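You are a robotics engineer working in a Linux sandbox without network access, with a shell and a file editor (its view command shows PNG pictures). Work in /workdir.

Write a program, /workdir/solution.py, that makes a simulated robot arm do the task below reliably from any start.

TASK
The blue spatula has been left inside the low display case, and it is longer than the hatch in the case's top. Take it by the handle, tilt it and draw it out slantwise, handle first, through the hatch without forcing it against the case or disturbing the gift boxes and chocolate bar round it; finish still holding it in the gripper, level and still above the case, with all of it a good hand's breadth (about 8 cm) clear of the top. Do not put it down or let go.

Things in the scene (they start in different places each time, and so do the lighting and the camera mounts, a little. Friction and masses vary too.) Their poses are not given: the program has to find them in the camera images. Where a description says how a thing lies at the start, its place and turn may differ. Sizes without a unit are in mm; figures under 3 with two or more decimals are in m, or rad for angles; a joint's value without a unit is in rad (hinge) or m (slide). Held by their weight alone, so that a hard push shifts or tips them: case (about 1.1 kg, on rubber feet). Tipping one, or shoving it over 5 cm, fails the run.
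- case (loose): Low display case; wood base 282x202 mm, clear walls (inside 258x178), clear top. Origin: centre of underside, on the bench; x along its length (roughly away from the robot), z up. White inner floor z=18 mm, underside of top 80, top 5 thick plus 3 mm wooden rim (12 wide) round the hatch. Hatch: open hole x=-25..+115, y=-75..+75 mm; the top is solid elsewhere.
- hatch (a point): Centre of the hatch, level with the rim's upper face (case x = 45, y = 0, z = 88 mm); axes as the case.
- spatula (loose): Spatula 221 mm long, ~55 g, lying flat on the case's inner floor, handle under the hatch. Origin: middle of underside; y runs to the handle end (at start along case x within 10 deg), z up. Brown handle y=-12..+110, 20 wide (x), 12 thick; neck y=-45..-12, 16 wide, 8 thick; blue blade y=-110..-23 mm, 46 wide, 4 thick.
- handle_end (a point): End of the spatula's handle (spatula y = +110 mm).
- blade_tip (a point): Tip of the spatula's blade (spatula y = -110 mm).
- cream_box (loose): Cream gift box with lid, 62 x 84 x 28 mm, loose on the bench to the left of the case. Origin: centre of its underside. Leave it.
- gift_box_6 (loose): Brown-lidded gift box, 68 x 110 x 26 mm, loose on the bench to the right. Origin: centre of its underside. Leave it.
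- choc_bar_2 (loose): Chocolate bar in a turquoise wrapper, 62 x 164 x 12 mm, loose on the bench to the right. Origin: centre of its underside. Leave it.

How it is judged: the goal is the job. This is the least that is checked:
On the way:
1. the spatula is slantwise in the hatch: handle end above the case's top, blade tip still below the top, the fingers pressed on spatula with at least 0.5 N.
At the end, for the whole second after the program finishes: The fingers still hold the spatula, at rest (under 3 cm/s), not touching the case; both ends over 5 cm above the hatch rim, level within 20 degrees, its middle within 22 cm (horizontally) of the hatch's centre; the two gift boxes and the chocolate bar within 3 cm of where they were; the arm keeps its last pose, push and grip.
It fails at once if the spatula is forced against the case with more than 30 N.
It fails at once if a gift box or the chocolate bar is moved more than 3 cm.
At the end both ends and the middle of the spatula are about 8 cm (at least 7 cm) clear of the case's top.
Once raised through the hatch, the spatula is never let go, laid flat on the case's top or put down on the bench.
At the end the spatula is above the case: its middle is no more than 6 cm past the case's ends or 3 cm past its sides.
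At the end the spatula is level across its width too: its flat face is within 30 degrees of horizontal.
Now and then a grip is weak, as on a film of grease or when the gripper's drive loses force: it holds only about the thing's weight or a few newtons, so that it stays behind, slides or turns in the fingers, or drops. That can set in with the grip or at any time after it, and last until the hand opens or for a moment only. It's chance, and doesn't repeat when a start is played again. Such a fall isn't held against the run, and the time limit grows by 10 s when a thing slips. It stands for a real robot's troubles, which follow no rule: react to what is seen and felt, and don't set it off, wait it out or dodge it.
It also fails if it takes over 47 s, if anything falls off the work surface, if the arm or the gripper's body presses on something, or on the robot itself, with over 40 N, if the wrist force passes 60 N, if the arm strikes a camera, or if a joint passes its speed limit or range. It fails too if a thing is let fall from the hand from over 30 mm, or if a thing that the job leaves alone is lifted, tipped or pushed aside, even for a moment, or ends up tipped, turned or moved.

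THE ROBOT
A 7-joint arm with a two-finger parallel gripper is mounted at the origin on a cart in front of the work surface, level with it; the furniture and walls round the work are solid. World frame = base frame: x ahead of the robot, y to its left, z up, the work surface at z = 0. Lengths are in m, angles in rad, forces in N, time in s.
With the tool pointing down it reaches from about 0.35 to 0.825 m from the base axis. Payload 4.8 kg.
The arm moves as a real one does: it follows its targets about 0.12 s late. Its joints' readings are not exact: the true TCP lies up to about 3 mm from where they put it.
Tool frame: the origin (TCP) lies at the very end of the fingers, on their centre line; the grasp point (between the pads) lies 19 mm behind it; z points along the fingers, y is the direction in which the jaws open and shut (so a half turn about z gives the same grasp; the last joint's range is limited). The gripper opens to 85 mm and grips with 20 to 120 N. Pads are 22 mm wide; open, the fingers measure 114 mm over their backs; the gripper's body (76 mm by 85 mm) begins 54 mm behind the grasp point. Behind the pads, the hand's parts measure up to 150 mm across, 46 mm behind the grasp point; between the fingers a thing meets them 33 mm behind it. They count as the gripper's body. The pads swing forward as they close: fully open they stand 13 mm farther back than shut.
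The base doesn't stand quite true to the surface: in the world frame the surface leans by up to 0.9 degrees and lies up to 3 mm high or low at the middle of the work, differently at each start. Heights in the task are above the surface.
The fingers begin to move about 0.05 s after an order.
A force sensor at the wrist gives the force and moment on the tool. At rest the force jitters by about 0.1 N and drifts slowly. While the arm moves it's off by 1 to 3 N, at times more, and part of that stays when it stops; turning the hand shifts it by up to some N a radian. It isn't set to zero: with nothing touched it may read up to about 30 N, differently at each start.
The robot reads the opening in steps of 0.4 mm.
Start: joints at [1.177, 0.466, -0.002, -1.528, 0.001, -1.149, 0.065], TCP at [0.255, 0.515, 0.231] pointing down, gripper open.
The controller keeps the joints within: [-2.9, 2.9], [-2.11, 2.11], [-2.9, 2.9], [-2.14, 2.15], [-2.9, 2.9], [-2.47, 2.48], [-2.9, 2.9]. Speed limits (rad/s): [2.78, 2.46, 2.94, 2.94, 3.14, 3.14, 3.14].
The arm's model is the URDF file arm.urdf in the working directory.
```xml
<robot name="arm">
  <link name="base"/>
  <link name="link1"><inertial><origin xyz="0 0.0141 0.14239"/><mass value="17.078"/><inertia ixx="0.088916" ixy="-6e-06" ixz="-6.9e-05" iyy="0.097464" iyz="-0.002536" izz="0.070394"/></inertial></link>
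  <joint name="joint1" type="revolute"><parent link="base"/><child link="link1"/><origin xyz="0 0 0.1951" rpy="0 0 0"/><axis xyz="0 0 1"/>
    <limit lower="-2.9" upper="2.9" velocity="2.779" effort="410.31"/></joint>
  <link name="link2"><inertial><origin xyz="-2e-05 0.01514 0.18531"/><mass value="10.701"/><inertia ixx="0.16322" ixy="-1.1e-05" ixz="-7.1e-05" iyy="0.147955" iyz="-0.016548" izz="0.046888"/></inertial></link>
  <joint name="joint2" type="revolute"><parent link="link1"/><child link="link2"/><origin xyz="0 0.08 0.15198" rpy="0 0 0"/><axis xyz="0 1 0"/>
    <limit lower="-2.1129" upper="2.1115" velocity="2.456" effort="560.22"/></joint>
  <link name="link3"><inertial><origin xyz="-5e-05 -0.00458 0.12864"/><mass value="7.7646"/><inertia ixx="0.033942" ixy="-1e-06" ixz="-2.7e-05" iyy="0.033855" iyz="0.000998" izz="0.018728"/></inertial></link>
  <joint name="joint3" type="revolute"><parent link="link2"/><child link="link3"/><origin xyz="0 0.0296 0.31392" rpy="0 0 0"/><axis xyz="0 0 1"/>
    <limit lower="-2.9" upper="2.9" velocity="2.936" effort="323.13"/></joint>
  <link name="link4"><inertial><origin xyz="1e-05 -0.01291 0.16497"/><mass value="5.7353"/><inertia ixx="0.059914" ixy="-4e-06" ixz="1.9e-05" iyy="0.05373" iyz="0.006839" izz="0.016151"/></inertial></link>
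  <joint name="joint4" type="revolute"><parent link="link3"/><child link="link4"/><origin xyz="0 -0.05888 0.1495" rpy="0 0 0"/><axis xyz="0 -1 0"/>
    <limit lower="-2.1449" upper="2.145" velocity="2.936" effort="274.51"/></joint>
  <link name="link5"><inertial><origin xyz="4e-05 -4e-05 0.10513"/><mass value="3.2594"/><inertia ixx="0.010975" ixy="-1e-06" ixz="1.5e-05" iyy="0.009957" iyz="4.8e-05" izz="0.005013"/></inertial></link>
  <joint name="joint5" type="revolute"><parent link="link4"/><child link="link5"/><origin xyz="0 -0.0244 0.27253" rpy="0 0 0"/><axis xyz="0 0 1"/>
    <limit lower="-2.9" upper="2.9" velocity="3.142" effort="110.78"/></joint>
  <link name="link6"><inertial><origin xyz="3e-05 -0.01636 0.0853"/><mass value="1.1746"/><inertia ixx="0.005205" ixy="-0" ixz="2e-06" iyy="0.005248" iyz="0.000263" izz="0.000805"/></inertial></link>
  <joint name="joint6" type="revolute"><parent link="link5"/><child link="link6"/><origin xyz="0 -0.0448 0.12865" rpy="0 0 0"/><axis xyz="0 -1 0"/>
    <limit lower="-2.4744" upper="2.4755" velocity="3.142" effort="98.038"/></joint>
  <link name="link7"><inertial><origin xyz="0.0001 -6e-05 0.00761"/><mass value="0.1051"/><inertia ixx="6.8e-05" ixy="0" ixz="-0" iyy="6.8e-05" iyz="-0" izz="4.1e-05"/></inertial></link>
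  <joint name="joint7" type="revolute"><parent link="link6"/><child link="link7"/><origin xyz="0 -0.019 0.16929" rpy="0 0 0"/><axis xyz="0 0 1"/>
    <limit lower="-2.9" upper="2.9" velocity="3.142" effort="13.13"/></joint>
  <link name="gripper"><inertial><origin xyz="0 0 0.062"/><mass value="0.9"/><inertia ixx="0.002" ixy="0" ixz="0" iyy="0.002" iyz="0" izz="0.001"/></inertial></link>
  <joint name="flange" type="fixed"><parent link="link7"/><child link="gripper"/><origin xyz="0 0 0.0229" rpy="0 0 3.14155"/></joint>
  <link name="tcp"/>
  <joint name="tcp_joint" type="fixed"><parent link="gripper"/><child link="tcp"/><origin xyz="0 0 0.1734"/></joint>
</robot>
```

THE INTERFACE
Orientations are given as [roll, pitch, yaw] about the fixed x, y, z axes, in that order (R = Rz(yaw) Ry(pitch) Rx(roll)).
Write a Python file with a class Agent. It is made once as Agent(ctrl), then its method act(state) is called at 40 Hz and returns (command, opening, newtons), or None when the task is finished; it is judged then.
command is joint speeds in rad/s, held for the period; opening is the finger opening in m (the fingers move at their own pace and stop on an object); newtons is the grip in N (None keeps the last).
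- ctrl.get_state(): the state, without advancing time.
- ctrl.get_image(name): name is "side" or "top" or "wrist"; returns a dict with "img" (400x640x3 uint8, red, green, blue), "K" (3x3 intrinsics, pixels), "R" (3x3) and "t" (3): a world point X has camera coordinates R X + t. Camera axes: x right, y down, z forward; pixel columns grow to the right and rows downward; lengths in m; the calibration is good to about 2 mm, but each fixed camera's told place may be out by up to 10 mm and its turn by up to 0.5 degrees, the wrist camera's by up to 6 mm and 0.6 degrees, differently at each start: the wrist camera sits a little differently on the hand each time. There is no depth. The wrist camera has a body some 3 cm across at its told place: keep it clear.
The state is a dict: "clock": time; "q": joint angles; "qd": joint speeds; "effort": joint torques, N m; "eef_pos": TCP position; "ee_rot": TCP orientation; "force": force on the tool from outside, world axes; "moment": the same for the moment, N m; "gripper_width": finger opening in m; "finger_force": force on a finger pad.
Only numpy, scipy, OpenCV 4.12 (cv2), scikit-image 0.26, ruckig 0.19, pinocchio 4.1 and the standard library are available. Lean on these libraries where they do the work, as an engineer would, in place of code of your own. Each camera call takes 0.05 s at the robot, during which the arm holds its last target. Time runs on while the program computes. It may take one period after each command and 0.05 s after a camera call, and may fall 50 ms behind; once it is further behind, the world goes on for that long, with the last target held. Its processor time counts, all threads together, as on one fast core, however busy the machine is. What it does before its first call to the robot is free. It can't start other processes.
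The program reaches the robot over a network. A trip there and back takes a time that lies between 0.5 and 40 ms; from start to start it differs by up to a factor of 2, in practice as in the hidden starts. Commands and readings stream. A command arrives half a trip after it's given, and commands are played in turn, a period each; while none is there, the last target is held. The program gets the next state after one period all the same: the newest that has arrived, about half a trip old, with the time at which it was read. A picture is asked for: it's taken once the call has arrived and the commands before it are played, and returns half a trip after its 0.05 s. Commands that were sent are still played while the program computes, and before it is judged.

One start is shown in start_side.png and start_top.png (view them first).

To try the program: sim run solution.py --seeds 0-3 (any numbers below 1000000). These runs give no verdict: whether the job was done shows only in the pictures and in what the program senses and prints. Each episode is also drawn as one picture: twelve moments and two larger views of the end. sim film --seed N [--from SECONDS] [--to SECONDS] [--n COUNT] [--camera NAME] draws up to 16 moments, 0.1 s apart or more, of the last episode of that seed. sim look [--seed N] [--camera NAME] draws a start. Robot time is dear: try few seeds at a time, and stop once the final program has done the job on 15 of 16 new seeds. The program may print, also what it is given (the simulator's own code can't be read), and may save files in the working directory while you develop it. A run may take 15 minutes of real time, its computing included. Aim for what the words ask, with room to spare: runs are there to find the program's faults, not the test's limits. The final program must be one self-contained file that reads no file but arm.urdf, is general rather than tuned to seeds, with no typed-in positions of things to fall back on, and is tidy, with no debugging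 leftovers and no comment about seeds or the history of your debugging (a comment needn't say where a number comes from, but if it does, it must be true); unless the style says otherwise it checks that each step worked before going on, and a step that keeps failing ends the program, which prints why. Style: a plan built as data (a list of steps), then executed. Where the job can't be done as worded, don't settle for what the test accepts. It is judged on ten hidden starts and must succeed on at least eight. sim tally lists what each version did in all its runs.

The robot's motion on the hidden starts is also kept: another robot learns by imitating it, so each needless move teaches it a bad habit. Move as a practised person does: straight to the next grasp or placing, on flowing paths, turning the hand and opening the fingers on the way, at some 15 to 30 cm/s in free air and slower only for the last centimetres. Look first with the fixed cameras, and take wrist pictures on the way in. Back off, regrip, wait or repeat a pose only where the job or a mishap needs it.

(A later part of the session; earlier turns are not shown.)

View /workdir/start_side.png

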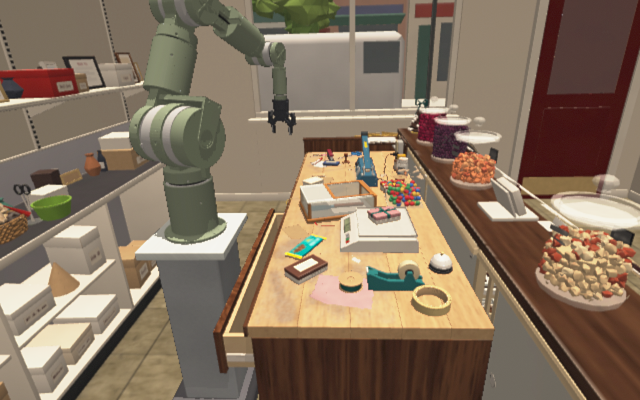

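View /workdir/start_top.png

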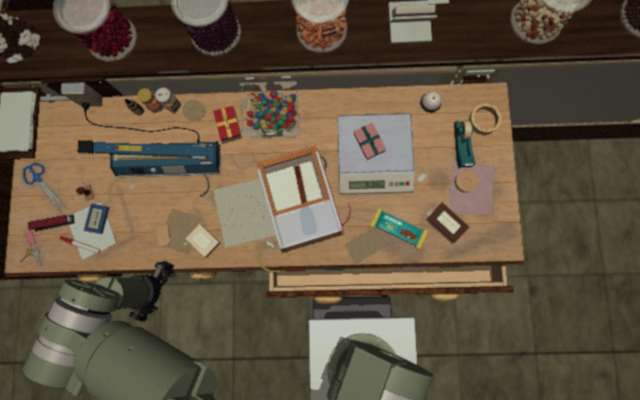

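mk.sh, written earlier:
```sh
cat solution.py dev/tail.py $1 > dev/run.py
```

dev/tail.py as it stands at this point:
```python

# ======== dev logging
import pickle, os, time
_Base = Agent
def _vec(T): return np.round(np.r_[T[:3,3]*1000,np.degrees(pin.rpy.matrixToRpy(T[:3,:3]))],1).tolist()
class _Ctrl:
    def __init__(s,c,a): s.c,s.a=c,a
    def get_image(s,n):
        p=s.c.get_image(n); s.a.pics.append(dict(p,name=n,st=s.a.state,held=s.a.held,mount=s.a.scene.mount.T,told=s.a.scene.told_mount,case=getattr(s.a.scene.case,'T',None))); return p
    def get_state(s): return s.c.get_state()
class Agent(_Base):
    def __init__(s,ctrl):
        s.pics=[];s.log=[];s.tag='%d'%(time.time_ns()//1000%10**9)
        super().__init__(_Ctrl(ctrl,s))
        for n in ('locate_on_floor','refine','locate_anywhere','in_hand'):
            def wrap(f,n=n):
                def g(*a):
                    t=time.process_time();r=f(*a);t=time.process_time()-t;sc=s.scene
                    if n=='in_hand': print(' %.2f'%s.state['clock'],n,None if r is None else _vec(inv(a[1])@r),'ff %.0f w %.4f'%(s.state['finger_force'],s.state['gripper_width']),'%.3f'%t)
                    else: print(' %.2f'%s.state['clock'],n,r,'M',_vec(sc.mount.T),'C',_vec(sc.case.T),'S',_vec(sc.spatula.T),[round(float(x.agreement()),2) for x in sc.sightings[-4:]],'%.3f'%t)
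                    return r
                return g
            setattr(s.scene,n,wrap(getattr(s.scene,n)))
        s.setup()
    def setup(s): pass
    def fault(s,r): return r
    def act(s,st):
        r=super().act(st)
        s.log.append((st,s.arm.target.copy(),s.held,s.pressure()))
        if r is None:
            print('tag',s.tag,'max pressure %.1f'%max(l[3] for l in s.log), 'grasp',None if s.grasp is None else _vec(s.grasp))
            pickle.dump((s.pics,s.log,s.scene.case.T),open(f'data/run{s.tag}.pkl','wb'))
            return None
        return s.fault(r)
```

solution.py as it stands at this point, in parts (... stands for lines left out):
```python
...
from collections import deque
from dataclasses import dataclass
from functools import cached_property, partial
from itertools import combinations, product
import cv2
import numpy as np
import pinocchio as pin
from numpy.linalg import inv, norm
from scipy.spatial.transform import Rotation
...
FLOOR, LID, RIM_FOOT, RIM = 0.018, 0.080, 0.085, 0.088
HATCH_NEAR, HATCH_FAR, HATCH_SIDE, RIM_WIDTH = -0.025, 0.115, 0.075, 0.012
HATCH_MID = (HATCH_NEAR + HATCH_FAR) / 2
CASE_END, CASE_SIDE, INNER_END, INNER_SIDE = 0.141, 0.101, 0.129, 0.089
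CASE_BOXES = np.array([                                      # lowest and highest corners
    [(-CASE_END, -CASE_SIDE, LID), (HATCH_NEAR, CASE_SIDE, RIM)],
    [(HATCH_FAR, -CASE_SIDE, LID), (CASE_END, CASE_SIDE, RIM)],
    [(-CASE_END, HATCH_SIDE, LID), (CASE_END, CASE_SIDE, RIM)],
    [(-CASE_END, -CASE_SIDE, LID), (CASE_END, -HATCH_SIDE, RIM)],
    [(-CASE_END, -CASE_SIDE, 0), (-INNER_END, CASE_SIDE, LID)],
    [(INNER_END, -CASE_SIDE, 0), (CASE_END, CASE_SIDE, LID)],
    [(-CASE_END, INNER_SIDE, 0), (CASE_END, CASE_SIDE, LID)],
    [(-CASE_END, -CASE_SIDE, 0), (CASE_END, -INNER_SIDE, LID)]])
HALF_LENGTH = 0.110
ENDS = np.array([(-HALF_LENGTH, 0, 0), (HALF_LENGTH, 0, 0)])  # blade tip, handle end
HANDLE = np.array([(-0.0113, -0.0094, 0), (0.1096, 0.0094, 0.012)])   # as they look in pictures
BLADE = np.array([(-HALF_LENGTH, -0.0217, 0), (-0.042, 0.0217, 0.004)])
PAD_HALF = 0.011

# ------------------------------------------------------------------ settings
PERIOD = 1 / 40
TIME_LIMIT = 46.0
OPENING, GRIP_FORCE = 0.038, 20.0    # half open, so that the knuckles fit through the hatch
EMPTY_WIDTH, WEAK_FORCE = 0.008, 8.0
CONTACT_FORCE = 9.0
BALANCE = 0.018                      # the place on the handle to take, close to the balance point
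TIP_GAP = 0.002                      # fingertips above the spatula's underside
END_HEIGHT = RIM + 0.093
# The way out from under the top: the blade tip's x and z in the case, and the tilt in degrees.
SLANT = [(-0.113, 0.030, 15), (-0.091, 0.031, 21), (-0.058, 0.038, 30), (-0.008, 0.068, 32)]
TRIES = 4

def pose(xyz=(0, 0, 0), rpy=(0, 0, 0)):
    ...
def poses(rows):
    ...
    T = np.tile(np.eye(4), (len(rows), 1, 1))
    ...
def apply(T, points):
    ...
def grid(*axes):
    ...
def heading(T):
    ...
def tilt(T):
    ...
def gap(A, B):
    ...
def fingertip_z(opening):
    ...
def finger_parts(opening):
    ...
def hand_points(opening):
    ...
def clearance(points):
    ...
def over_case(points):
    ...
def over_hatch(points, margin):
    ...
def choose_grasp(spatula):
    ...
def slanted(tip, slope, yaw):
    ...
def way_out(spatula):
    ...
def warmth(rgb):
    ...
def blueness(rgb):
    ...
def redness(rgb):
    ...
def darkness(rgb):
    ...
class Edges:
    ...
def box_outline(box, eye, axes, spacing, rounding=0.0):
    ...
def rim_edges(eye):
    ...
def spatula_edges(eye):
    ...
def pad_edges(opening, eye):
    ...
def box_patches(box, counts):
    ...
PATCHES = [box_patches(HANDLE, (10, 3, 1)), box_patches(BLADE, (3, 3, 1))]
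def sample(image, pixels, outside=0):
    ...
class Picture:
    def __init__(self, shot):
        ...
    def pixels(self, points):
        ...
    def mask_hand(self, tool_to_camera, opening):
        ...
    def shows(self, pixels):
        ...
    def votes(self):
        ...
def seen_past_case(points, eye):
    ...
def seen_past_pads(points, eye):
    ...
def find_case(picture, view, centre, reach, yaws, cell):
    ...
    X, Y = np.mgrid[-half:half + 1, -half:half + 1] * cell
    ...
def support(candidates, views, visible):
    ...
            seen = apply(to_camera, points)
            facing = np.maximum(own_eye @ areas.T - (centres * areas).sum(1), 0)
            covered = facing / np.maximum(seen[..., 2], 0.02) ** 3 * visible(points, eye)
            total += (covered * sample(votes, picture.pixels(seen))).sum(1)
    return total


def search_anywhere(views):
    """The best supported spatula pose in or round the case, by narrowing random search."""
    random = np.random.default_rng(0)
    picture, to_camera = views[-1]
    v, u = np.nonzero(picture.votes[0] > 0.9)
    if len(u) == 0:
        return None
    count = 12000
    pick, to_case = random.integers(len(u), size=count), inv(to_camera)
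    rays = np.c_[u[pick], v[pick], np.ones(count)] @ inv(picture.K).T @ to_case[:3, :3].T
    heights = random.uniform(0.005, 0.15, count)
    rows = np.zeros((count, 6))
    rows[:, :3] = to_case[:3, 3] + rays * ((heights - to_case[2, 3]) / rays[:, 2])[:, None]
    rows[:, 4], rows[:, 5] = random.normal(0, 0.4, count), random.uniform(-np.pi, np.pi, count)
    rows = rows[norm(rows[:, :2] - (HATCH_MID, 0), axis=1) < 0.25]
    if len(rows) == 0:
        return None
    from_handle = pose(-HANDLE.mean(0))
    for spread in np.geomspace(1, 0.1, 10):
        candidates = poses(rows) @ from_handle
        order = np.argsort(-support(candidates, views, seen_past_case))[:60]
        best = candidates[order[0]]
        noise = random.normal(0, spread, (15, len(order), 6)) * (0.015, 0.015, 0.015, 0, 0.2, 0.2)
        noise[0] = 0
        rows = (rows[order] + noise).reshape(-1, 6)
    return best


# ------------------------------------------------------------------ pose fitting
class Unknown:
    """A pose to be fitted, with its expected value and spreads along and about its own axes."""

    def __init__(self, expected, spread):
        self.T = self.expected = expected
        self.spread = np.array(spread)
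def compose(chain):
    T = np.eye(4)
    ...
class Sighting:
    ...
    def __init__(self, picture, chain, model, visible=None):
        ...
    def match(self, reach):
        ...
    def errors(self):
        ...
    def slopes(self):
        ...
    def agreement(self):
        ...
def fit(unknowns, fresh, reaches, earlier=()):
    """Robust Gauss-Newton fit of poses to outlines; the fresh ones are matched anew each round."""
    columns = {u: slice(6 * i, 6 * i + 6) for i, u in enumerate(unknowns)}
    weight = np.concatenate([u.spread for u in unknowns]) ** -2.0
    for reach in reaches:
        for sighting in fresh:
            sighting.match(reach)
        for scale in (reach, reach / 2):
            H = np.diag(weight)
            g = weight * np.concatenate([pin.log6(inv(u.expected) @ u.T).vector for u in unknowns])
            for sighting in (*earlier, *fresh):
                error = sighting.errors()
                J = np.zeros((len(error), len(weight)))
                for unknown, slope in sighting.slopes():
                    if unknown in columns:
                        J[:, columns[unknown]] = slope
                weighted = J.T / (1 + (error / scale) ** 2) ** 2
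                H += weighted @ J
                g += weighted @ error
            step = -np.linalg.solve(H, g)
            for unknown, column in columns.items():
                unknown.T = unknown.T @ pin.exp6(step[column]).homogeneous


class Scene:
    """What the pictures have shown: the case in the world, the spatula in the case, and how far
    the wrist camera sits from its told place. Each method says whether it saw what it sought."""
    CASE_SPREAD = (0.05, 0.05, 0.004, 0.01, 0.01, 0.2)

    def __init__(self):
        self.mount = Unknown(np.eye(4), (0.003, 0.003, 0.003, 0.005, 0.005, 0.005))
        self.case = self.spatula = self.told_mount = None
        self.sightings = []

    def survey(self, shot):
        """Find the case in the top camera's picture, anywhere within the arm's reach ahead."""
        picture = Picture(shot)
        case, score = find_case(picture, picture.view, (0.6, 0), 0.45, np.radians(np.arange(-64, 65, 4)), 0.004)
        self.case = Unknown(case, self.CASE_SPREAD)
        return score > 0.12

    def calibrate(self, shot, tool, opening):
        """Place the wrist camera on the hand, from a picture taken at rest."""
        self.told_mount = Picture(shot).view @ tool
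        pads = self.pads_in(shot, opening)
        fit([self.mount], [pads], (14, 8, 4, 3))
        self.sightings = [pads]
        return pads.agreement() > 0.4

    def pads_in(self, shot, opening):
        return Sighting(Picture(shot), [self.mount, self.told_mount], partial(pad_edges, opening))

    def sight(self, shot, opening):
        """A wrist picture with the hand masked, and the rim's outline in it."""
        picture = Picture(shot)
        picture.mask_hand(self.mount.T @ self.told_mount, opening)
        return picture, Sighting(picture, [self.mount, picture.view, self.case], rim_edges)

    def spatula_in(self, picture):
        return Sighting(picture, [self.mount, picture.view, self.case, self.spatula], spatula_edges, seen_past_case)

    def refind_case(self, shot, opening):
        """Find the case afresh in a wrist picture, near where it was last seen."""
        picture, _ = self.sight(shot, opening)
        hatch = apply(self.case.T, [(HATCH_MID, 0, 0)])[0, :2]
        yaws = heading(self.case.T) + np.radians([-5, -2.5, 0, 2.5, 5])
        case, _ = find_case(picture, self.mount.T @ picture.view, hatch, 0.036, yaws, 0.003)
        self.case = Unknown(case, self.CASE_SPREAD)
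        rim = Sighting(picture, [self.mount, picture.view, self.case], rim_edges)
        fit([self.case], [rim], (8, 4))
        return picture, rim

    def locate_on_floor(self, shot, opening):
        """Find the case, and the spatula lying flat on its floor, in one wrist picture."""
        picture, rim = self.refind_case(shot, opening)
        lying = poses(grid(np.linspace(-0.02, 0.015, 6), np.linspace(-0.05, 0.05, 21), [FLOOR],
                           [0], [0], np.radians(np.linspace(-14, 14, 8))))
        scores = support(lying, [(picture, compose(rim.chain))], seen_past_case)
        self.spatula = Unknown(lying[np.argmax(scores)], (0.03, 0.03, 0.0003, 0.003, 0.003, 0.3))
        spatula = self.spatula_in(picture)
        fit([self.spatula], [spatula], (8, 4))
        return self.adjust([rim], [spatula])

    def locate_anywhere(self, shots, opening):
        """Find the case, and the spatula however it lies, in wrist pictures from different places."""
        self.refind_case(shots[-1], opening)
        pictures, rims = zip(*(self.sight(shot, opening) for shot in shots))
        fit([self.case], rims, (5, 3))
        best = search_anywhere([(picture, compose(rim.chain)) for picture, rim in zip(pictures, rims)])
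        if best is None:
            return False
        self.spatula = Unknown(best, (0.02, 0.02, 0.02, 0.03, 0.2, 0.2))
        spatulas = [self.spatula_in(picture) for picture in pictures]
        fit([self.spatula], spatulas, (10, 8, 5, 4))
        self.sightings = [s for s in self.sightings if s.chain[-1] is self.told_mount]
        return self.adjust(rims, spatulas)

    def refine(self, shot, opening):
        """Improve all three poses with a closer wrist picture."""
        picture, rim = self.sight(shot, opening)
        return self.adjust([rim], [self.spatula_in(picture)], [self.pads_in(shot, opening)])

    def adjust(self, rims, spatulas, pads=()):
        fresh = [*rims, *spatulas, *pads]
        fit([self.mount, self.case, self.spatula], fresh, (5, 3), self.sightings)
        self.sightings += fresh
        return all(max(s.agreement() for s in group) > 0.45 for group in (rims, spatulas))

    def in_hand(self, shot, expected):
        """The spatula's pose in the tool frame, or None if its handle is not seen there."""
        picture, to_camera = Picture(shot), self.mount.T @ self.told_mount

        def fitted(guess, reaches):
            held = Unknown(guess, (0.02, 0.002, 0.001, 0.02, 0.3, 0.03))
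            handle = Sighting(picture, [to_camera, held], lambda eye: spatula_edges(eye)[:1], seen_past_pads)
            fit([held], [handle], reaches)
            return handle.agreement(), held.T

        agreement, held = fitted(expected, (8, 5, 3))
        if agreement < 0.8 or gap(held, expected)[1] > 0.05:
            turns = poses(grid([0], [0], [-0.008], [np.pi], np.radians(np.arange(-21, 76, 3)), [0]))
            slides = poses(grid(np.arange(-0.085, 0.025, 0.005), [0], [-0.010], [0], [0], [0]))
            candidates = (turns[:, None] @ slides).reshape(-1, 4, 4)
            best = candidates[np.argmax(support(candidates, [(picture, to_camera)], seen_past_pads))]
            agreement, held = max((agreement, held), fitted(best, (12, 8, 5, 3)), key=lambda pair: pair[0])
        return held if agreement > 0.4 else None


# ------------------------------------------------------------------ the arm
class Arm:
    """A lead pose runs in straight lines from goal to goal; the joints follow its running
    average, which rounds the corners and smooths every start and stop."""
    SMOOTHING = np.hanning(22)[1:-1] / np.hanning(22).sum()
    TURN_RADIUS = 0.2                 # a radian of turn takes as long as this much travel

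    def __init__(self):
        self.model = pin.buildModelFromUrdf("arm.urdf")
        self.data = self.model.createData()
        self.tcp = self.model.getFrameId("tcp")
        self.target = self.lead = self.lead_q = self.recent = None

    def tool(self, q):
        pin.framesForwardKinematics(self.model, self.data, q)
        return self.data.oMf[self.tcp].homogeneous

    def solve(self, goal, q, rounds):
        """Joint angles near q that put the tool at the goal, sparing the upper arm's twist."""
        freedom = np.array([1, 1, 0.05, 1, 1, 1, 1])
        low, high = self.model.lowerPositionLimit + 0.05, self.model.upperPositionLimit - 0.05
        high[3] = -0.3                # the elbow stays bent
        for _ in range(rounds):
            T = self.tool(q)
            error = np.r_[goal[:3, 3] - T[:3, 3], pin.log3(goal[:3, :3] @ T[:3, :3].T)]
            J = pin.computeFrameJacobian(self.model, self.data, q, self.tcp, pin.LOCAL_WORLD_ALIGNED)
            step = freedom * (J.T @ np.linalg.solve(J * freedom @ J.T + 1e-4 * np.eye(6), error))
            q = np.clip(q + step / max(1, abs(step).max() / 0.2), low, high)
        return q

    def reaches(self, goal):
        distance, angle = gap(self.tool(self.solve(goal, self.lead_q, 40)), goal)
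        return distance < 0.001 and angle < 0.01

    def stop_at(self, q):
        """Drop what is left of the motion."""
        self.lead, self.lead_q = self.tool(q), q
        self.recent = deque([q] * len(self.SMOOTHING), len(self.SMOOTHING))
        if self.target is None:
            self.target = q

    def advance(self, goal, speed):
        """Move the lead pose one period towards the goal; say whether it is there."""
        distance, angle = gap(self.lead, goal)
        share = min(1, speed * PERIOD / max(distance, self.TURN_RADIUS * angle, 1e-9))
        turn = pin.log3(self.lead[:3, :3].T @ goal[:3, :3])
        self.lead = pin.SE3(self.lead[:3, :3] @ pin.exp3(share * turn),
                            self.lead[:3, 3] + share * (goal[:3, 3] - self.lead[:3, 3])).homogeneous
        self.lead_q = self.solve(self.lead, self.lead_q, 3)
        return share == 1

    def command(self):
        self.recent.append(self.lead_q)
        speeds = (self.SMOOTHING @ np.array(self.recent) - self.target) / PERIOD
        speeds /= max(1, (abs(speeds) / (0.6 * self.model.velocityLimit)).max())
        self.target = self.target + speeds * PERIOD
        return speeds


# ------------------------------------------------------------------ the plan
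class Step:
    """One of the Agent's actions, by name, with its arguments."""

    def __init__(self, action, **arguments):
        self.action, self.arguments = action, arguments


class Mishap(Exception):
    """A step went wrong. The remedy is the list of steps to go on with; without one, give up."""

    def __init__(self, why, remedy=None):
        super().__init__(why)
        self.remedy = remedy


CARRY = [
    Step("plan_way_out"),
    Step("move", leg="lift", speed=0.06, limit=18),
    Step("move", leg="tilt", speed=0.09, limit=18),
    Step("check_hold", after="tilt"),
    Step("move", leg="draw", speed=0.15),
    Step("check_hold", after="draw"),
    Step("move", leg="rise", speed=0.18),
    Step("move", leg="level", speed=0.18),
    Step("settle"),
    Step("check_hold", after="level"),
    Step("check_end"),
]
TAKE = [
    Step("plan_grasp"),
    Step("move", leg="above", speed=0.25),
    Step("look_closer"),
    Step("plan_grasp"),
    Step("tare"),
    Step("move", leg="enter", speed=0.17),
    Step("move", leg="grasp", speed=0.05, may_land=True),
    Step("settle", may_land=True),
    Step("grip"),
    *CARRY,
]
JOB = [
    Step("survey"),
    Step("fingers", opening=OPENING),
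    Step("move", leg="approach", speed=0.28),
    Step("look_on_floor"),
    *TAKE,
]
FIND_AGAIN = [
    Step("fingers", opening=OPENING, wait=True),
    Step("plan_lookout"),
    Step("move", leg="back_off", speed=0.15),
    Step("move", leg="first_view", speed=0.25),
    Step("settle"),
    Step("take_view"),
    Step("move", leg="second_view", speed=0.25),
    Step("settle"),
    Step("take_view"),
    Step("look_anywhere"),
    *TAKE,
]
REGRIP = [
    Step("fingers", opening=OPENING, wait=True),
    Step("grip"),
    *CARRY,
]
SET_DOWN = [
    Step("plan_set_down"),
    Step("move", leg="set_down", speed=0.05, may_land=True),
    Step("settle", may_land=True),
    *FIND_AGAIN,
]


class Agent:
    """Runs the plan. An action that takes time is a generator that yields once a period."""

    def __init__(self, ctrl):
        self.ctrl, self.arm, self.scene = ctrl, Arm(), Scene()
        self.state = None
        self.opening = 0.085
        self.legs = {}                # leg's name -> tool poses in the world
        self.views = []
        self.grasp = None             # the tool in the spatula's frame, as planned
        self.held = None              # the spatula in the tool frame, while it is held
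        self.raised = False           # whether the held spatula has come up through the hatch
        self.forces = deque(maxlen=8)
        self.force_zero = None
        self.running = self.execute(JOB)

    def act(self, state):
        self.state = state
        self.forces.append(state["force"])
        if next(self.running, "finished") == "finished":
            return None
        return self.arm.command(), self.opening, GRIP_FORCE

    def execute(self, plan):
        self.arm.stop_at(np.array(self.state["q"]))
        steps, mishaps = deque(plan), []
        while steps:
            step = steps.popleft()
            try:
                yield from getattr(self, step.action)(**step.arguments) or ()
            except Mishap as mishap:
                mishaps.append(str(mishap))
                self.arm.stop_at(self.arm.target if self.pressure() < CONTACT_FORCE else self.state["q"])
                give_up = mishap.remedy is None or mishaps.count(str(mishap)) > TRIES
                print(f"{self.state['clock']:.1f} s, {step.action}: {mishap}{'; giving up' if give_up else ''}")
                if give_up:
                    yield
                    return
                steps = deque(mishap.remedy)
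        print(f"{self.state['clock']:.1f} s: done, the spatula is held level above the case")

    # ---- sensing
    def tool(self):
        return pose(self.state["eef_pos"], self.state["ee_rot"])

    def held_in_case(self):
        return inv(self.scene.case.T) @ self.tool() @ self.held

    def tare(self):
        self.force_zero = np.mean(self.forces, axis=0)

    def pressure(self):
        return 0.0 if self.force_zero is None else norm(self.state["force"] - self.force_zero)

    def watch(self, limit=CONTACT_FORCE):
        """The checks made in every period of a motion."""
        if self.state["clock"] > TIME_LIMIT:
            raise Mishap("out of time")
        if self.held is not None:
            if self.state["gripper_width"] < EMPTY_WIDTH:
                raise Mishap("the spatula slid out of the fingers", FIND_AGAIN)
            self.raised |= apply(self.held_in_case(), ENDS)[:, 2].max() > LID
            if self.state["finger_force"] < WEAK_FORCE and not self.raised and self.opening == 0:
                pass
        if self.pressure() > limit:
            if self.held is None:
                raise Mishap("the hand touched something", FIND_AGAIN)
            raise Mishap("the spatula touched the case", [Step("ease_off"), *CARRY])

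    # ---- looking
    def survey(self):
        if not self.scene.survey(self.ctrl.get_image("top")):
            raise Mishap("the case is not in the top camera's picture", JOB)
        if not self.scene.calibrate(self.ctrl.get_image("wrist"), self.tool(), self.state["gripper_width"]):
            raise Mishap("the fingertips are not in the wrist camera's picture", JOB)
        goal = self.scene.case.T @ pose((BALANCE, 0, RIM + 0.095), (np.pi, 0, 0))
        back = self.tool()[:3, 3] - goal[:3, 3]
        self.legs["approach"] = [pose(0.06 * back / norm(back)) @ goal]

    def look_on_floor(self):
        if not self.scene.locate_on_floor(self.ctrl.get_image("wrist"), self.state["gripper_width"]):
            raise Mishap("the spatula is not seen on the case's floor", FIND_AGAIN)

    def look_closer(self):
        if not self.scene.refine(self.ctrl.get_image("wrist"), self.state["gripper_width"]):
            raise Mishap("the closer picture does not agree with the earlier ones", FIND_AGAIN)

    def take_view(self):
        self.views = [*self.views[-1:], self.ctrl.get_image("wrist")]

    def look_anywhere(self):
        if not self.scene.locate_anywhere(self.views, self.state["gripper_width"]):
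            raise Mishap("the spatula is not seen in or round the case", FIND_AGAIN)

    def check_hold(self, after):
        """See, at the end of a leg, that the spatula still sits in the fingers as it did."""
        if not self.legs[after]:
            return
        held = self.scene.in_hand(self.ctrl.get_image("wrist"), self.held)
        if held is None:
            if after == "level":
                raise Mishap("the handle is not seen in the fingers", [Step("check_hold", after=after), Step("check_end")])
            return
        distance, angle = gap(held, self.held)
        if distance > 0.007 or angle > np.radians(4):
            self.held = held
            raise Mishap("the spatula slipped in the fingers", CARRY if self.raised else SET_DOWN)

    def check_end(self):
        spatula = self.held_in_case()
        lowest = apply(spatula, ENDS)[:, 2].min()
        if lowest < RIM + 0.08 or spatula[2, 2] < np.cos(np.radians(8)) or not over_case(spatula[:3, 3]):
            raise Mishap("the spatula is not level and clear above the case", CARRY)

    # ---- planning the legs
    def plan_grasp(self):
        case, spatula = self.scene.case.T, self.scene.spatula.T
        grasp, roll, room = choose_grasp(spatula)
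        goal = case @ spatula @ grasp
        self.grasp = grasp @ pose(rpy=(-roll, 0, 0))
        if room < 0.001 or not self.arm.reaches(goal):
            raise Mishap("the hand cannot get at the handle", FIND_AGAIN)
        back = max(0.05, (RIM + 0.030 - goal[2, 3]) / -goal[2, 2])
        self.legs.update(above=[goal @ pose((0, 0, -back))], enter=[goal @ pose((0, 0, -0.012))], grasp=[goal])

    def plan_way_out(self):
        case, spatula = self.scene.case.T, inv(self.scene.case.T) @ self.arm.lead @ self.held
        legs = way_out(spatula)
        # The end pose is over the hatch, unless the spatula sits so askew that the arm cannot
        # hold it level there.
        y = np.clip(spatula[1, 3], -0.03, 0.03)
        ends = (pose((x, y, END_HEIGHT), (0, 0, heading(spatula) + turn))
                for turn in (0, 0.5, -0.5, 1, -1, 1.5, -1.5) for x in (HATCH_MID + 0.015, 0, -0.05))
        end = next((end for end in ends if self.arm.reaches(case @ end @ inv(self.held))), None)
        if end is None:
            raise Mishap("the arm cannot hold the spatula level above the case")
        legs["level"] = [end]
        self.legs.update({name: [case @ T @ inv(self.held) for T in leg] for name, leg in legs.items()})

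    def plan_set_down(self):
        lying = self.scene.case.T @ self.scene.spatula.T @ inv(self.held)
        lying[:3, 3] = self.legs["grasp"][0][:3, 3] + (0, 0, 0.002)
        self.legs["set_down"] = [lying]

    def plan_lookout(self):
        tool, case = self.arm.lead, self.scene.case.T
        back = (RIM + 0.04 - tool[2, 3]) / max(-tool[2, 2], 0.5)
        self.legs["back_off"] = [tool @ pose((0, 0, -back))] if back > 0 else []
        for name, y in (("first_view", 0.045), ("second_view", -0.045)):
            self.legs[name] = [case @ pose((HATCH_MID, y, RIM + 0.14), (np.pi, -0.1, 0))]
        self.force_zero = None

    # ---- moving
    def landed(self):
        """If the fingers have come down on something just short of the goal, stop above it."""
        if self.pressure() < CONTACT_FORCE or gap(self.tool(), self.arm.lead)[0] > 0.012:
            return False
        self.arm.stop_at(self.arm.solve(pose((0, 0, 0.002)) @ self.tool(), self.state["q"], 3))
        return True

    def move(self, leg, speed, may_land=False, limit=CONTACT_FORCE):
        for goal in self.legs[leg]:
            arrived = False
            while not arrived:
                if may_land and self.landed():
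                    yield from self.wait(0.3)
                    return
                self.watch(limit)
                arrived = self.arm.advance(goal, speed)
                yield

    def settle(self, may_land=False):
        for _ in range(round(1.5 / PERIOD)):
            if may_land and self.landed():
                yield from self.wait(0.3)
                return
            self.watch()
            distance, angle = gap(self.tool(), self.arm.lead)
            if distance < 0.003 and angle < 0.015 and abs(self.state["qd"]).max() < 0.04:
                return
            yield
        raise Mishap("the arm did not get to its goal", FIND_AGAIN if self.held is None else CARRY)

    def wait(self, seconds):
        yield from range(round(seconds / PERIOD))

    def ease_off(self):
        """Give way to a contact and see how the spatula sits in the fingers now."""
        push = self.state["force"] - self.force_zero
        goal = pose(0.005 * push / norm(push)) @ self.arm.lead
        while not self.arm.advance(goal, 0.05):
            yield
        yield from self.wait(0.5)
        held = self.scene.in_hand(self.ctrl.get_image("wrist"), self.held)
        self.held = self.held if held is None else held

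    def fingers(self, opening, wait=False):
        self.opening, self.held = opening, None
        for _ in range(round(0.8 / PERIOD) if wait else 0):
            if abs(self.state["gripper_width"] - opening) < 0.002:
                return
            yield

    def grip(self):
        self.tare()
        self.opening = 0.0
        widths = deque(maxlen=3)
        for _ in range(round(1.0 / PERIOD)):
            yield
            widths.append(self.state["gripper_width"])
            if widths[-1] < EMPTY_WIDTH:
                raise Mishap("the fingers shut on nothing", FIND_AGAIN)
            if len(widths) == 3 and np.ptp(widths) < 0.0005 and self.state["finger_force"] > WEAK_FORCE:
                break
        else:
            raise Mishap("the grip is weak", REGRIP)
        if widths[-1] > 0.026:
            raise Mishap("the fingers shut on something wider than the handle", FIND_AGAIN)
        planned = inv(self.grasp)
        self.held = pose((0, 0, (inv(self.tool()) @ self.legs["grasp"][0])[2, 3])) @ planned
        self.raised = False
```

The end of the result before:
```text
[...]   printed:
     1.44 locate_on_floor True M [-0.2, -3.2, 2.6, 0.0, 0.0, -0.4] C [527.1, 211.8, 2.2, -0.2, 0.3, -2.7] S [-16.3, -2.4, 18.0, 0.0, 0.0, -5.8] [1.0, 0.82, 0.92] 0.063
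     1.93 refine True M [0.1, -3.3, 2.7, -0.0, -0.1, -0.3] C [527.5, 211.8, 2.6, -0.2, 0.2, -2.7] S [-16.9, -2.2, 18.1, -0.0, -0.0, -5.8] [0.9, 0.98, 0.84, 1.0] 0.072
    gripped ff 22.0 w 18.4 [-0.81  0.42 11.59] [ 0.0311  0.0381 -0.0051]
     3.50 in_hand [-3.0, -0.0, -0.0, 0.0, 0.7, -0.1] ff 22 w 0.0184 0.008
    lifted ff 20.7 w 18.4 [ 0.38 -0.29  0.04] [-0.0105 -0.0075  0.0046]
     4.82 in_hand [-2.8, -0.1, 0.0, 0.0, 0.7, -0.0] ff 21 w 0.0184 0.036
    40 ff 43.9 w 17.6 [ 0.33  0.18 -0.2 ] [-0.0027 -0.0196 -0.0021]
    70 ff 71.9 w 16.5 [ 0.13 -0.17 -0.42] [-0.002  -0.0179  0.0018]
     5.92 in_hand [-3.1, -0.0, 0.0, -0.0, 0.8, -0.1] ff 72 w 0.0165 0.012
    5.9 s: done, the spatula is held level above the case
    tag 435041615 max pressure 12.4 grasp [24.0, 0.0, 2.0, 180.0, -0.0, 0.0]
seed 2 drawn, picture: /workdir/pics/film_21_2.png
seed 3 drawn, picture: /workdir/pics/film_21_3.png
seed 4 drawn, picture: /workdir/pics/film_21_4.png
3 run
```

```bash
cd /workdir; python3 - <<'E'
s=open('solution.py').read()
def rep(a,b,n=1):
    global s
    assert s.count(a)>=1,a
    s=s.replace(a,b)
rep('''OPENING, GRIP_FORCE = 0.038, 20.0    # half open, so that the knuckles fit through the hatch
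EMPTY_WIDTH, WEAK_FORCE = 0.008, 8.0
CONTACT_FORCE = 9.0
''','''OPENING = 0.038                      # half open, so that the knuckles fit through the hatch
LIGHT_GRIP, FIRM_GRIP = 20.0, 70.0   # light, as the shutting pads press the handle on the floor
EMPTY_WIDTH, WEAK_GRIP = 0.008, 11.0
CONTACT_FORCE = 9.0
''')
# search
a=s.index('def search_anywhere');b=s.index('# ------------------------------------------------------------------ pose fitting')
s=s[:a]+'''def can_rest(candidates):
    """Whether each spatula pose lies on the case or the bench, neither afloat nor sunk in."""
    spine = apply(candidates, np.linspace((-HALF_LENGTH, 0, 0.002), (HALF_LENGTH, 0, 0.006), 16))
    above_ground = (spine[..., 2] - FLOOR * over_case(spine)).min(1)
    room = np.minimum(above_ground, clearance(spine))
    return (room > -0.006) & (room < 0.014)


def search_anywhere(views):
    """Well supported resting poses of the spatula in or beside the case, by narrowing random search."""
    random = np.random.default_rng(0)
    picture, to_camera = views[-1]
    v, u = np.nonzero(picture.votes[0] > 0.5)
    if len(u) == 0:
        return []
    count = 15000
    pick, to_case = random.integers(len(u), size=count), inv(to_camera)
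    rays = np.c_[u[pick], v[pick], np.ones(count)] @ inv(picture.K).T @ to_case[:3, :3].T
    heights = random.uniform(0, 0.14, count)
    rows = np.zeros((count, 6))
    rows[:, :3] = to_case[:3, 3] + rays * ((heights - to_case[2, 3]) / rays[:, 2])[:, None]
    rows[:, 4] = random.normal(0, 0.5, count) * random.integers(2, size=count)
    rows[:, 5] = random.uniform(-np.pi, np.pi, count)
    rows = rows[norm(rows[:, :2] - (HATCH_MID, 0), axis=1) < 0.22]
    from_handle = pose(-HANDLE.mean(0))
    for spread in np.geomspace(1, 0.1, 8):
        if len(rows):
            rows = rows[can_rest(poses(rows) @ from_handle)]
        if len(rows) == 0:
            return []
        rows = rows[np.argsort(-support(poses(rows) @ from_handle, views, seen_past_case))]
        # Keep the best few of each family of like poses, so that one family cannot crowd out the rest.
        leaders, families, rest = [], [], rows
        while len(rest) and len(families) < 6:
            alike = (norm(rest[:, :3] - rest[0, :3], axis=1) < 0.04) & (np.cos(rest[:, 5] - rest[0, 5]) > 0.8)
            leaders.append(rest[0])
            families.append(rest[alike][:6])
            rest = rest[~alike]
        kept = np.vstack(families)
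        noise = random.normal(0, spread, (20, len(kept), 6)) * (0.015, 0.015, 0.015, 0, 0.2, 0.2)
        noise[0] = 0
        rows = (kept + noise).reshape(-1, 6)
    return poses(np.array(leaders)) @ from_handle


'''+s[b:]
a=s.index('    def locate_on_floor');b=s.index('    def refine(')
s=s[:a]+'''    def find_lying(self, picture):
        """Find the spatula lying flat on the case's floor; return its outline in the picture."""
        lying = poses(grid(np.linspace(-0.02, 0.015, 6), np.linspace(-0.04, 0.04, 17), [FLOOR],
                           [0], [0], np.radians(np.linspace(-14, 14, 8))))
        scores = support(lying, [(picture, compose([self.mount, picture.view, self.case]))], seen_past_case)
        self.spatula = Unknown(lying[np.argmax(scores)], (0.03, 0.03, 0.0003, 0.003, 0.003, 0.3))
        spatula = self.spatula_in(picture)
        fit([self.spatula], [spatula], (8, 5, 3))
        return spatula

    def locate_on_floor(self, shot, opening):
        """Find the case, and the spatula on its floor, in one wrist picture."""
        picture, rim = self.refind_case(shot, opening)
        return self.adjust([rim], [self.find_lying(picture)])

    def locate_below(self, shot, opening):
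        """Find the spatula on the floor again, from inside the hatch."""
        return self.find_lying(self.sight(shot, opening)[0]).agreement() > 0.65

    def locate_anywhere(self, shots, opening):
        """Find the case, and the spatula however it lies, in wrist pictures from different places."""
        self.refind_case(shots[-1], opening)
        pictures, rims = zip(*(self.sight(shot, opening) for shot in shots))
        fit([self.case], rims, (5, 3))
        fits = []
        for guess in search_anywhere([(p, compose(rim.chain)) for p, rim in zip(pictures, rims)]):
            self.spatula = Unknown(guess, (0.02, 0.02, 0.02, 0.02, 0.2, 0.2))
            outlines = [self.spatula_in(picture) for picture in pictures]
            fit([self.spatula], outlines, (10, 8, 5, 4, 3))
            fits.append((sum(s.agreement() ** 2 * s.sought for s in outlines), self.spatula, outlines))
        if not fits:
            return False
        _, self.spatula, outlines = max(fits, key=lambda entry: entry[0])
        self.sightings = [s for s in self.sightings if s.chain[-1] is self.told_mount]
        return self.adjust(rims, outlines)

'''+s[b:]
a=s.index('CARRY = [')
s=s[:a]+'''CARRY = [
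    Step("plan_way_out"),
    Step("move", leg="lift", speed=0.06, limit=18),       # the grip still presses on the floor
    Step("move", leg="tilt", speed=0.10, limit=18),
    Step("check_hold", after="tilt"),
    Step("move", leg="draw", speed=0.15),
    Step("check_hold", after="draw"),
    Step("move", leg="rise", speed=0.18),
    Step("move", leg="level", speed=0.18),
    Step("settle"),
    Step("check_hold", after="level"),
    Step("check_end"),
]
GRASP = [
    Step("plan_grasp"),
    Step("tare"),
    Step("move", leg="enter", speed=0.17),
    Step("move", leg="grasp", speed=0.05),
    Step("settle"),
    Step("grip"),
    *CARRY,
]
CLOSE_IN = [
    Step("plan_grasp"),
    Step("move", leg="above", speed=0.25),
    Step("look_closer"),
    *GRASP,
]
JOB = [
    Step("survey"),
    Step("part_fingers", wait=False),
    Step("move", leg="approach", speed=0.28),
    Step("look_on_floor"),
    *CLOSE_IN,
]

# Remedies.
FIND_AGAIN = [
    Step("part_fingers"),
    Step("plan_lookout"),
    Step("move", leg="back_off", speed=0.15, limit=25),
    Step("move", leg="first_view", speed=0.25),
    Step("settle"),
    Step("take_view"),
    Step("move", leg="second_view", speed=0.25),
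    Step("settle"),
    Step("take_view"),
    Step("look_anywhere"),
    *CLOSE_IN,
]
RETAKE = [
    Step("part_fingers"),
    Step("settle"),
    Step("look_below"),
    *GRASP,
]
SET_DOWN = [
    Step("plan_set_down"),
    Step("move", leg="set_down", speed=0.06),
    Step("settle"),
    *RETAKE,
]
EASE_OFF = [Step("ease_off"), *CARRY]
LOOK_AGAIN = [Step("settle"), Step("check_hold", after="level"), Step("check_end")]


class Agent:
    """Runs the plan. An action that takes time is a generator that yields once a period."""

    def __init__(self, ctrl):
        self.ctrl, self.arm, self.scene = ctrl, Arm(), Scene()
        self.state = None
        self.recent = deque(maxlen=6)     # the last few states
        self.opening, self.grip_force = 0.085, LIGHT_GRIP
        self.force_zero = None
        self.legs = {}                    # leg's name -> tool poses in the world
        self.views = []
        self.grasp = None                 # the tool in the spatula's frame, as planned
        self.held = None                  # the spatula in the tool frame, while it is held
        self.held_as_planned = None       # the same, when the way out was planned
        self.raised = False               # whether the held spatula has come up through the hatch
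        self.deadline = TIME_LIMIT
        self.running = self.execute(JOB)

    def act(self, state):
        self.state = state
        self.recent.append(state)
        if next(self.running, "finished") == "finished":
            return None
        return self.arm.command(), self.opening, self.grip_force

    def execute(self, plan):
        self.arm.stop_at(self.state["q"])
        steps, mishaps = deque(plan), []
        while steps:
            step = steps.popleft()
            try:
                yield from getattr(self, step.action)(**step.arguments) or ()
            except Mishap as mishap:
                mishaps.append(str(mishap))
                self.arm.stop_at(self.state["q"] if self.pressure() > CONTACT_FORCE else self.arm.target)
                give_up = mishap.remedy is None or mishaps.count(str(mishap)) > TRIES
                print(f"{self.state['clock']:.1f} s, {step.action}: {mishap}{'; giving up' * give_up}")
                yield
                if give_up:
                    return
                steps = deque(mishap.remedy)
        print(f"{self.state['clock']:.1f} s: done, the spatula is held level above the case")

    # ---- feeling
    def tool(self):
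        return pose(self.state["eef_pos"], self.state["ee_rot"])

    def held_in_case(self):
        return inv(self.scene.case.T) @ self.tool() @ self.held

    def tare(self):
        self.force_zero = np.mean([state["force"] for state in self.recent], axis=0)

    def pressure(self):
        return 0.0 if self.force_zero is None else norm(self.state["force"] - self.force_zero)

    def watch(self, limit=CONTACT_FORCE):
        """The checks made in every period of a motion."""
        if self.state["clock"] > self.deadline:
            raise Mishap("out of time")
        if self.held is None:
            if self.pressure() > limit:
                raise Mishap("the hand touched something", FIND_AGAIN)
            return
        self.raised |= apply(self.held_in_case(), ENDS)[:, 2].max() > LID
        if self.state["gripper_width"] < EMPTY_WIDTH:
            raise Mishap("the spatula slid out of the fingers", FIND_AGAIN if self.raised else RETAKE)
        if self.pressure() > limit:
            if self.legs.get("set_down"):
                raise Mishap("the spatula is down sooner than expected", RETAKE)
            raise Mishap("the spatula touched the case", EASE_OFF)
        weak = all(state["finger_force"] < WEAK_GRIP and abs(state["gripper_width"] - self.state["gripper_width"]) < 0.001
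                   for state in self.recent)
        if weak and not self.raised and not self.legs.get("set_down"):
            raise Mishap("the grip has gone weak", SET_DOWN)

    # ---- looking
    def wrist_picture(self):
        return self.ctrl.get_image("wrist"), self.state["gripper_width"]

    def survey(self):
        if not self.scene.survey(self.ctrl.get_image("top")):
            raise Mishap("the case is not in the top camera's picture", JOB)
        if not self.scene.calibrate(*self.wrist_picture(), self.tool()):
            raise Mishap("the fingertips are not in the wrist camera's picture", JOB)
        goal = self.scene.case.T @ pose((BALANCE, 0, RIM + 0.095), (np.pi, 0, 0))
        back = self.tool()[:3, 3] - goal[:3, 3]
        self.legs["approach"] = [pose(0.06 * back / norm(back)) @ goal]
        self.tare()

    def look_on_floor(self):
        if not self.scene.locate_on_floor(*self.wrist_picture()):
            raise Mishap("the spatula is not seen on the case's floor", FIND_AGAIN)

    def look_closer(self):
        if not self.scene.refine(*self.wrist_picture()):
            raise Mishap("the closer picture does not agree with the earlier ones", FIND_AGAIN)

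    def look_below(self):
        if not self.scene.locate_below(*self.wrist_picture()):
            raise Mishap("the spatula is not lying below the hand", FIND_AGAIN)

    def take_view(self):
        self.views = [*self.views[-1:], self.ctrl.get_image("wrist")]

    def look_anywhere(self):
        if not self.scene.locate_anywhere(self.views, self.state["gripper_width"]):
            raise Mishap("the spatula is not seen in or beside the case", FIND_AGAIN)

    def check_hold(self, after):
        """See, at the end of a leg, that the spatula still sits in the fingers as planned."""
        if not self.legs[after]:
            return
        held = self.scene.in_hand(self.ctrl.get_image("wrist"), self.held)
        if held is None:
            raise Mishap("the handle is not seen in the fingers", LOOK_AGAIN if after == "level" else CARRY)
        self.held = held
        distance, angle = gap(held, self.held_as_planned)
        if distance > 0.008 or angle > np.radians(4):
            if self.raised:
                self.grip_force = FIRM_GRIP
            raise Mishap("the spatula slipped in the fingers", CARRY if self.raised else SET_DOWN)

    def check_end(self):
        spatula = self.held_in_case()
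        lowest = apply(spatula, ENDS)[:, 2].min()
        if lowest < RIM + 0.08 or spatula[2, 2] < np.cos(np.radians(8)) or not over_case(spatula[:3, 3]):
            raise Mishap("the spatula is not level and clear above the case", CARRY)

    # ---- planning the legs
    def plan_grasp(self):
        case, spatula = self.scene.case.T, self.scene.spatula.T
        grasp, roll, room = choose_grasp(spatula)
        goal = case @ spatula @ grasp
        self.grasp = grasp @ pose(rpy=(-roll, 0, 0))
        if room < 0.001 or not self.arm.reaches(goal):
            raise Mishap("the hand cannot get at the handle", FIND_AGAIN)
        back = max(0.05, (RIM + 0.030 - goal[2, 3]) / -goal[2, 2])
        astride = gap(goal, self.arm.lead)[0] < 0.008
        self.legs.update(above=[goal @ pose((0, 0, -back))], grasp=[goal],
                         enter=[] if astride else [goal @ pose((0, 0, -0.014))])

    def plan_way_out(self):
        case, spatula = self.scene.case.T, inv(self.scene.case.T) @ self.arm.lead @ self.held
        legs = way_out(spatula)
        # The end pose is over the hatch, unless the spatula sits so askew in the fingers that the
        # arm cannot hold it level there.
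        y = np.clip(spatula[1, 3], -0.03, 0.03)
        ends = (pose((x, y, END_HEIGHT), (0, 0, heading(spatula) + turn))
                for turn in (0, 0.5, -0.5, 1, -1, 1.5, -1.5) for x in (HATCH_MID + 0.015, 0, -0.05))
        end = next((end for end in ends if self.arm.reaches(case @ end @ inv(self.held))), None)
        if end is None:
            raise Mishap("the arm cannot hold the spatula level above the case")
        legs["level"] = [end]
        self.held_as_planned = self.held
        self.legs.update({name: [case @ T @ inv(self.held) for T in leg] for name, leg in legs.items()})

    def plan_set_down(self):
        """Back to where the spatula was taken, with the hand turned so that it lies as it lay."""
        goal = self.scene.case.T @ self.scene.spatula.T @ inv(self.held)
        goal[:3, 3] = self.legs["grasp"][0][:3, 3] + (0, 0, 0.002)
        self.legs["set_down"] = [goal]

    def plan_lookout(self):
        tool, case = self.arm.lead, self.scene.case.T
        back = (RIM + 0.04 - tool[2, 3]) / max(-tool[2, 2], 0.5)
        self.legs["back_off"] = [tool @ pose((0, 0, -back))] if back > 0 else []
        for name, y in (("first_view", 0.045), ("second_view", -0.045)):
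            self.legs[name] = [case @ pose((HATCH_MID, y, RIM + 0.14), (np.pi, -0.1, 0))]

    # ---- moving
    def move(self, leg, speed, limit=CONTACT_FORCE):
        for goal in self.legs[leg]:
            arrived = False
            while not arrived:
                self.watch(limit)
                arrived = self.arm.advance(goal, speed)
                yield

    def settle(self):
        for _ in range(round(2.0 / PERIOD)):
            self.watch()
            distance, angle = gap(self.tool(), self.arm.lead)
            commanded = abs(self.arm.target - self.arm.lead_q).max() < 1e-4
            if commanded and distance < 0.005 and angle < 0.02 and abs(self.state["qd"]).max() < 0.04:
                return
            yield
        raise Mishap("the arm did not get to its goal", FIND_AGAIN if self.held is None else CARRY)

    def ease_off(self):
        """Give way to a contact, and see how the spatula sits in the fingers now."""
        push = self.state["force"] - self.force_zero
        goal = pose(0.007 * push / norm(push)) @ self.arm.lead
        for _ in range(round(0.8 / PERIOD)):
            self.arm.advance(goal, 0.05)
            yield
        held = self.scene.in_hand(self.ctrl.get_image("wrist"), self.held)
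        self.held = self.held if held is None else held

    def part_fingers(self, wait=True):
        self.opening, self.grip_force = OPENING, LIGHT_GRIP
        self.held, self.legs["set_down"] = None, []
        if wait:
            for _ in range(round(1.5 / PERIOD)):
                yield
                if abs(self.state["gripper_width"] - OPENING) < 0.001:
                    return
            raise Mishap("the fingers do not open", FIND_AGAIN)

    def grip(self):
        self.tare()
        self.opening = 0.0
        for _ in range(round(0.8 / PERIOD)):
            yield
            widths = [state["gripper_width"] for state in self.recent][-2:]
            if widths[-1] < EMPTY_WIDTH:
                raise Mishap("the fingers shut on nothing", FIND_AGAIN)
            if np.ptp(widths) < 0.0005 and self.state["finger_force"] > WEAK_GRIP:
                break
        else:
            raise Mishap("the grip is weak", [Step("part_fingers"), Step("grip"), *CARRY])
        if widths[-1] > 0.026:
            raise Mishap("the fingers shut on something wider than the handle", FIND_AGAIN)
        # The pads centre the handle between them; along it, it stays where it lay.
        short = (inv(self.tool()) @ self.legs["grasp"][0])[:3, 3]
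        self.held, self.raised = pose(short * (1, 0, 1)) @ inv(self.grasp), False
'''
rep("def calibrate(self, shot, tool, opening)","def calibrate(self, shot, opening, tool)")
rep("        self.lead, self.lead_q = self.tool(q), q\n","        q = np.array(q)\n        self.lead, self.lead_q = self.tool(q), q\n")
open('solution.py','w').write(s)
E
sed -i "s/'locate_anywhere','in_hand'/'locate_anywhere','locate_below','in_hand'/" dev/tail.py
sh dev/mk.sh; sim run dev/run.py --seeds 4-7
```

```text
seed 4: ran (8.21 s, 0.1 s of it while the program computed)
  peaks (forces smoothed over 0.04 s; joint_speed as a share of its limit): {'wrist_N': 15.34, 'joint_speed': 0.6}
  printed:
     1.44 locate_on_floor True M [-0.2, -3.2, 2.6, 0.0, 0.0, -0.4] C [527.1, 211.8, 2.2, -0.2, 0.3, -2.7] S [-16.3, -2.4, 18.0, 0.0, 0.0, -5.7] [1.0, 0.82, 0.92] 0.976
     2.03 refine True M [0.2, -3.4, 2.7, -0.0, -0.1, -0.3] C [527.5, 211.8, 2.7, -0.2, 0.1, -2.7] S [-16.9, -2.3, 18.1, -0.0, -0.0, -5.7] [0.92, 0.96, 0.83, 1.0] 0.706
     4.28 in_hand [-1.1, -0.1, 0.0, -0.0, 0.5, -0.1] ff 21 w 0.0184 0.012
     5.19 in_hand [-0.1, 0.0, -0.0, 0.0, -0.1, 0.0] ff 21 w 0.0184 0.012
     6.79 in_hand [-0.1, 0.0, -0.0, 0.0, -0.2, -0.0] ff 21 w 0.0184 0.012
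    6.8 s: done, the spatula is held level above the case
    tag 589342475 max pressure 15.7 grasp [24.0, 0.0, 2.0, 180.0, -0.0, 0.0]
seed 5: ran (7.8 s, 0.09 s of it while the program computed)
  peaks (forces smoothed over 0.04 s; joint_speed as a share of its limit): {'wrist_N': 11.29, 'joint_speed': 0.49}
  printed:
     1.18 locate_on_floor True M [1.4, -5.4, -0.4, 0.1, 0.0, 0.1] C [492.0, 276.1, 2.1, 0.4, -0.0, 28.6] S [-10.2, 9.5, 18.0, -0.0, -0.0, -8.7] [1.0, 0.81, 1.0] 1.512
     1.73 refine True M [1.0, -5.6, -0.2, 0.1, 0.2, 0.1] C [491.8, 277.0, 1.3, 0.6, -0.5, 28.7] S [-10.1, 9.4, 18.1, -0.0, -0.0, -8.7] [1.0, 0.87, 1.0, 1.0] 0.132
     3.95 in_hand [0.6, 0.0, -0.0, -0.0, 0.7, -0.0] ff 21 w 0.0184 0.024
     4.83 in_hand [0.0, 0.1, 0.0, -0.0, -0.8, -0.1] ff 21 w 0.0184 0.417
     6.40 in_hand [0.0, -0.1, -0.1, 0.0, -0.3, 0.1] ff 21 w 0.0184 0.012
    6.4 s: done, the spatula is held level above the case
    tag 589323755 max pressure 12.5 grasp [18.0, 0.0, 2.0, 180.0, -0.0, 0.0]
seed 6: ran (9.09 s, 0.09 s of it while the program computed)
  peaks (forces smoothed over 0.04 s; joint_speed as a share of its limit): {'wrist_N': 19.9, 'joint_speed': 0.58}
  printed:
     1.39 locate_on_floor True M [1.5, 0.0, -5.5, -0.2, 0.1, -0.2] C [485.7, 204.9, -0.2, -0.6, 0.3, 9.0] S [-2.2, 3.8, 18.1, -0.0, -0.1, -2.9] [1.0, 0.84, 1.0] 1.260
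     1.95 refine True M [1.6, -0.9, -5.2, -0.5, 0.0, -0.2] C [486.4, 206.8, 1.5, -0.1, 0.3, 9.0] S [-2.0, 3.5, 18.2, -0.0, -0.1, -3.1] [1.0, 0.85, 0.93, 1.0] 0.918
    3.6 s, move: the spatula touched the case
     4.42 in_hand [-0.9, -0.0, 0.1, -0.0, -0.2, 0.0] ff 21 w 0.0184 0.012
     5.21 in_hand [0.0, 0.0, 0.0, -0.0, -0.1, -0.0] ff 21 w 0.0184 0.141
     6.11 in_hand [0.2, -0.1, 0.1, -0.1, -0.0, 0.1] ff 21 w 0.0184 0.356
     7.68 in_hand [-0.2, 0.1, -0.0, 0.0, -0.1, -0.1] ff 21 w 0.0184 0.059
    7.7 s: done, the spatula is held level above the case
    tag 589325938 max pressure 19.8 grasp [18.0, 0.0, 2.0, 180.0, -0.0, 0.0]
seed 7: ran (8.02 s, 0.09 s of it while the program computed)
  peaks (forces smoothed over 0.04 s; joint_speed as a share of its limit): {'wrist_N': 9.62, 'joint_speed': 0.58}
  printed:
     1.34 locate_on_floor True M [-1.9, -0.7, -2.5, -0.1, 0.0, -0.3] C [512.2, 248.5, 2.3, -0.5, 0.2, 3.0] S [-8.1, 9.7, 18.1, -0.0, -0.1, 6.0] [1.0, 0.84, 1.0] 0.869
     1.88 refine True M [-2.8, -1.5, -2.3, -0.4, 0.4, -0.2] C [512.9, 251.2, 2.8, 0.3, -0.1, 3.1] S [-8.3, 9.4, 18.2, -0.0, -0.1, 5.8] [1.0, 0.84, 1.0, 1.0] 0.131
     4.12 in_hand [-0.2, -0.0, -0.0, 0.0, -0.9, -0.0] ff 21 w 0.0184 0.008
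     5.01 in_hand [0.0, -0.1, 0.0, -0.0, -0.0, 0.1] ff 21 w 0.0184 0.012
     6.61 in_hand [0.0, -0.1, -0.0, -0.0, -0.6, 0.1] ff 21 w 0.0184 0.012
    6.6 s: done, the spatula is held level above the case
    tag 589321215 max pressure 10.8 grasp [18.0, 0.0, 2.7, 180.0, -0.0, 0.0]
seed 4 drawn, picture: /workdir/pics/film_25_4.png
seed 5 drawn, picture: /workdir/pics/film_25_5.png
seed 6 drawn, picture: /workdir/pics/film_25_6.png
seed 7 drawn, picture: /workdir/pics/film_25_7.png
4 run
```

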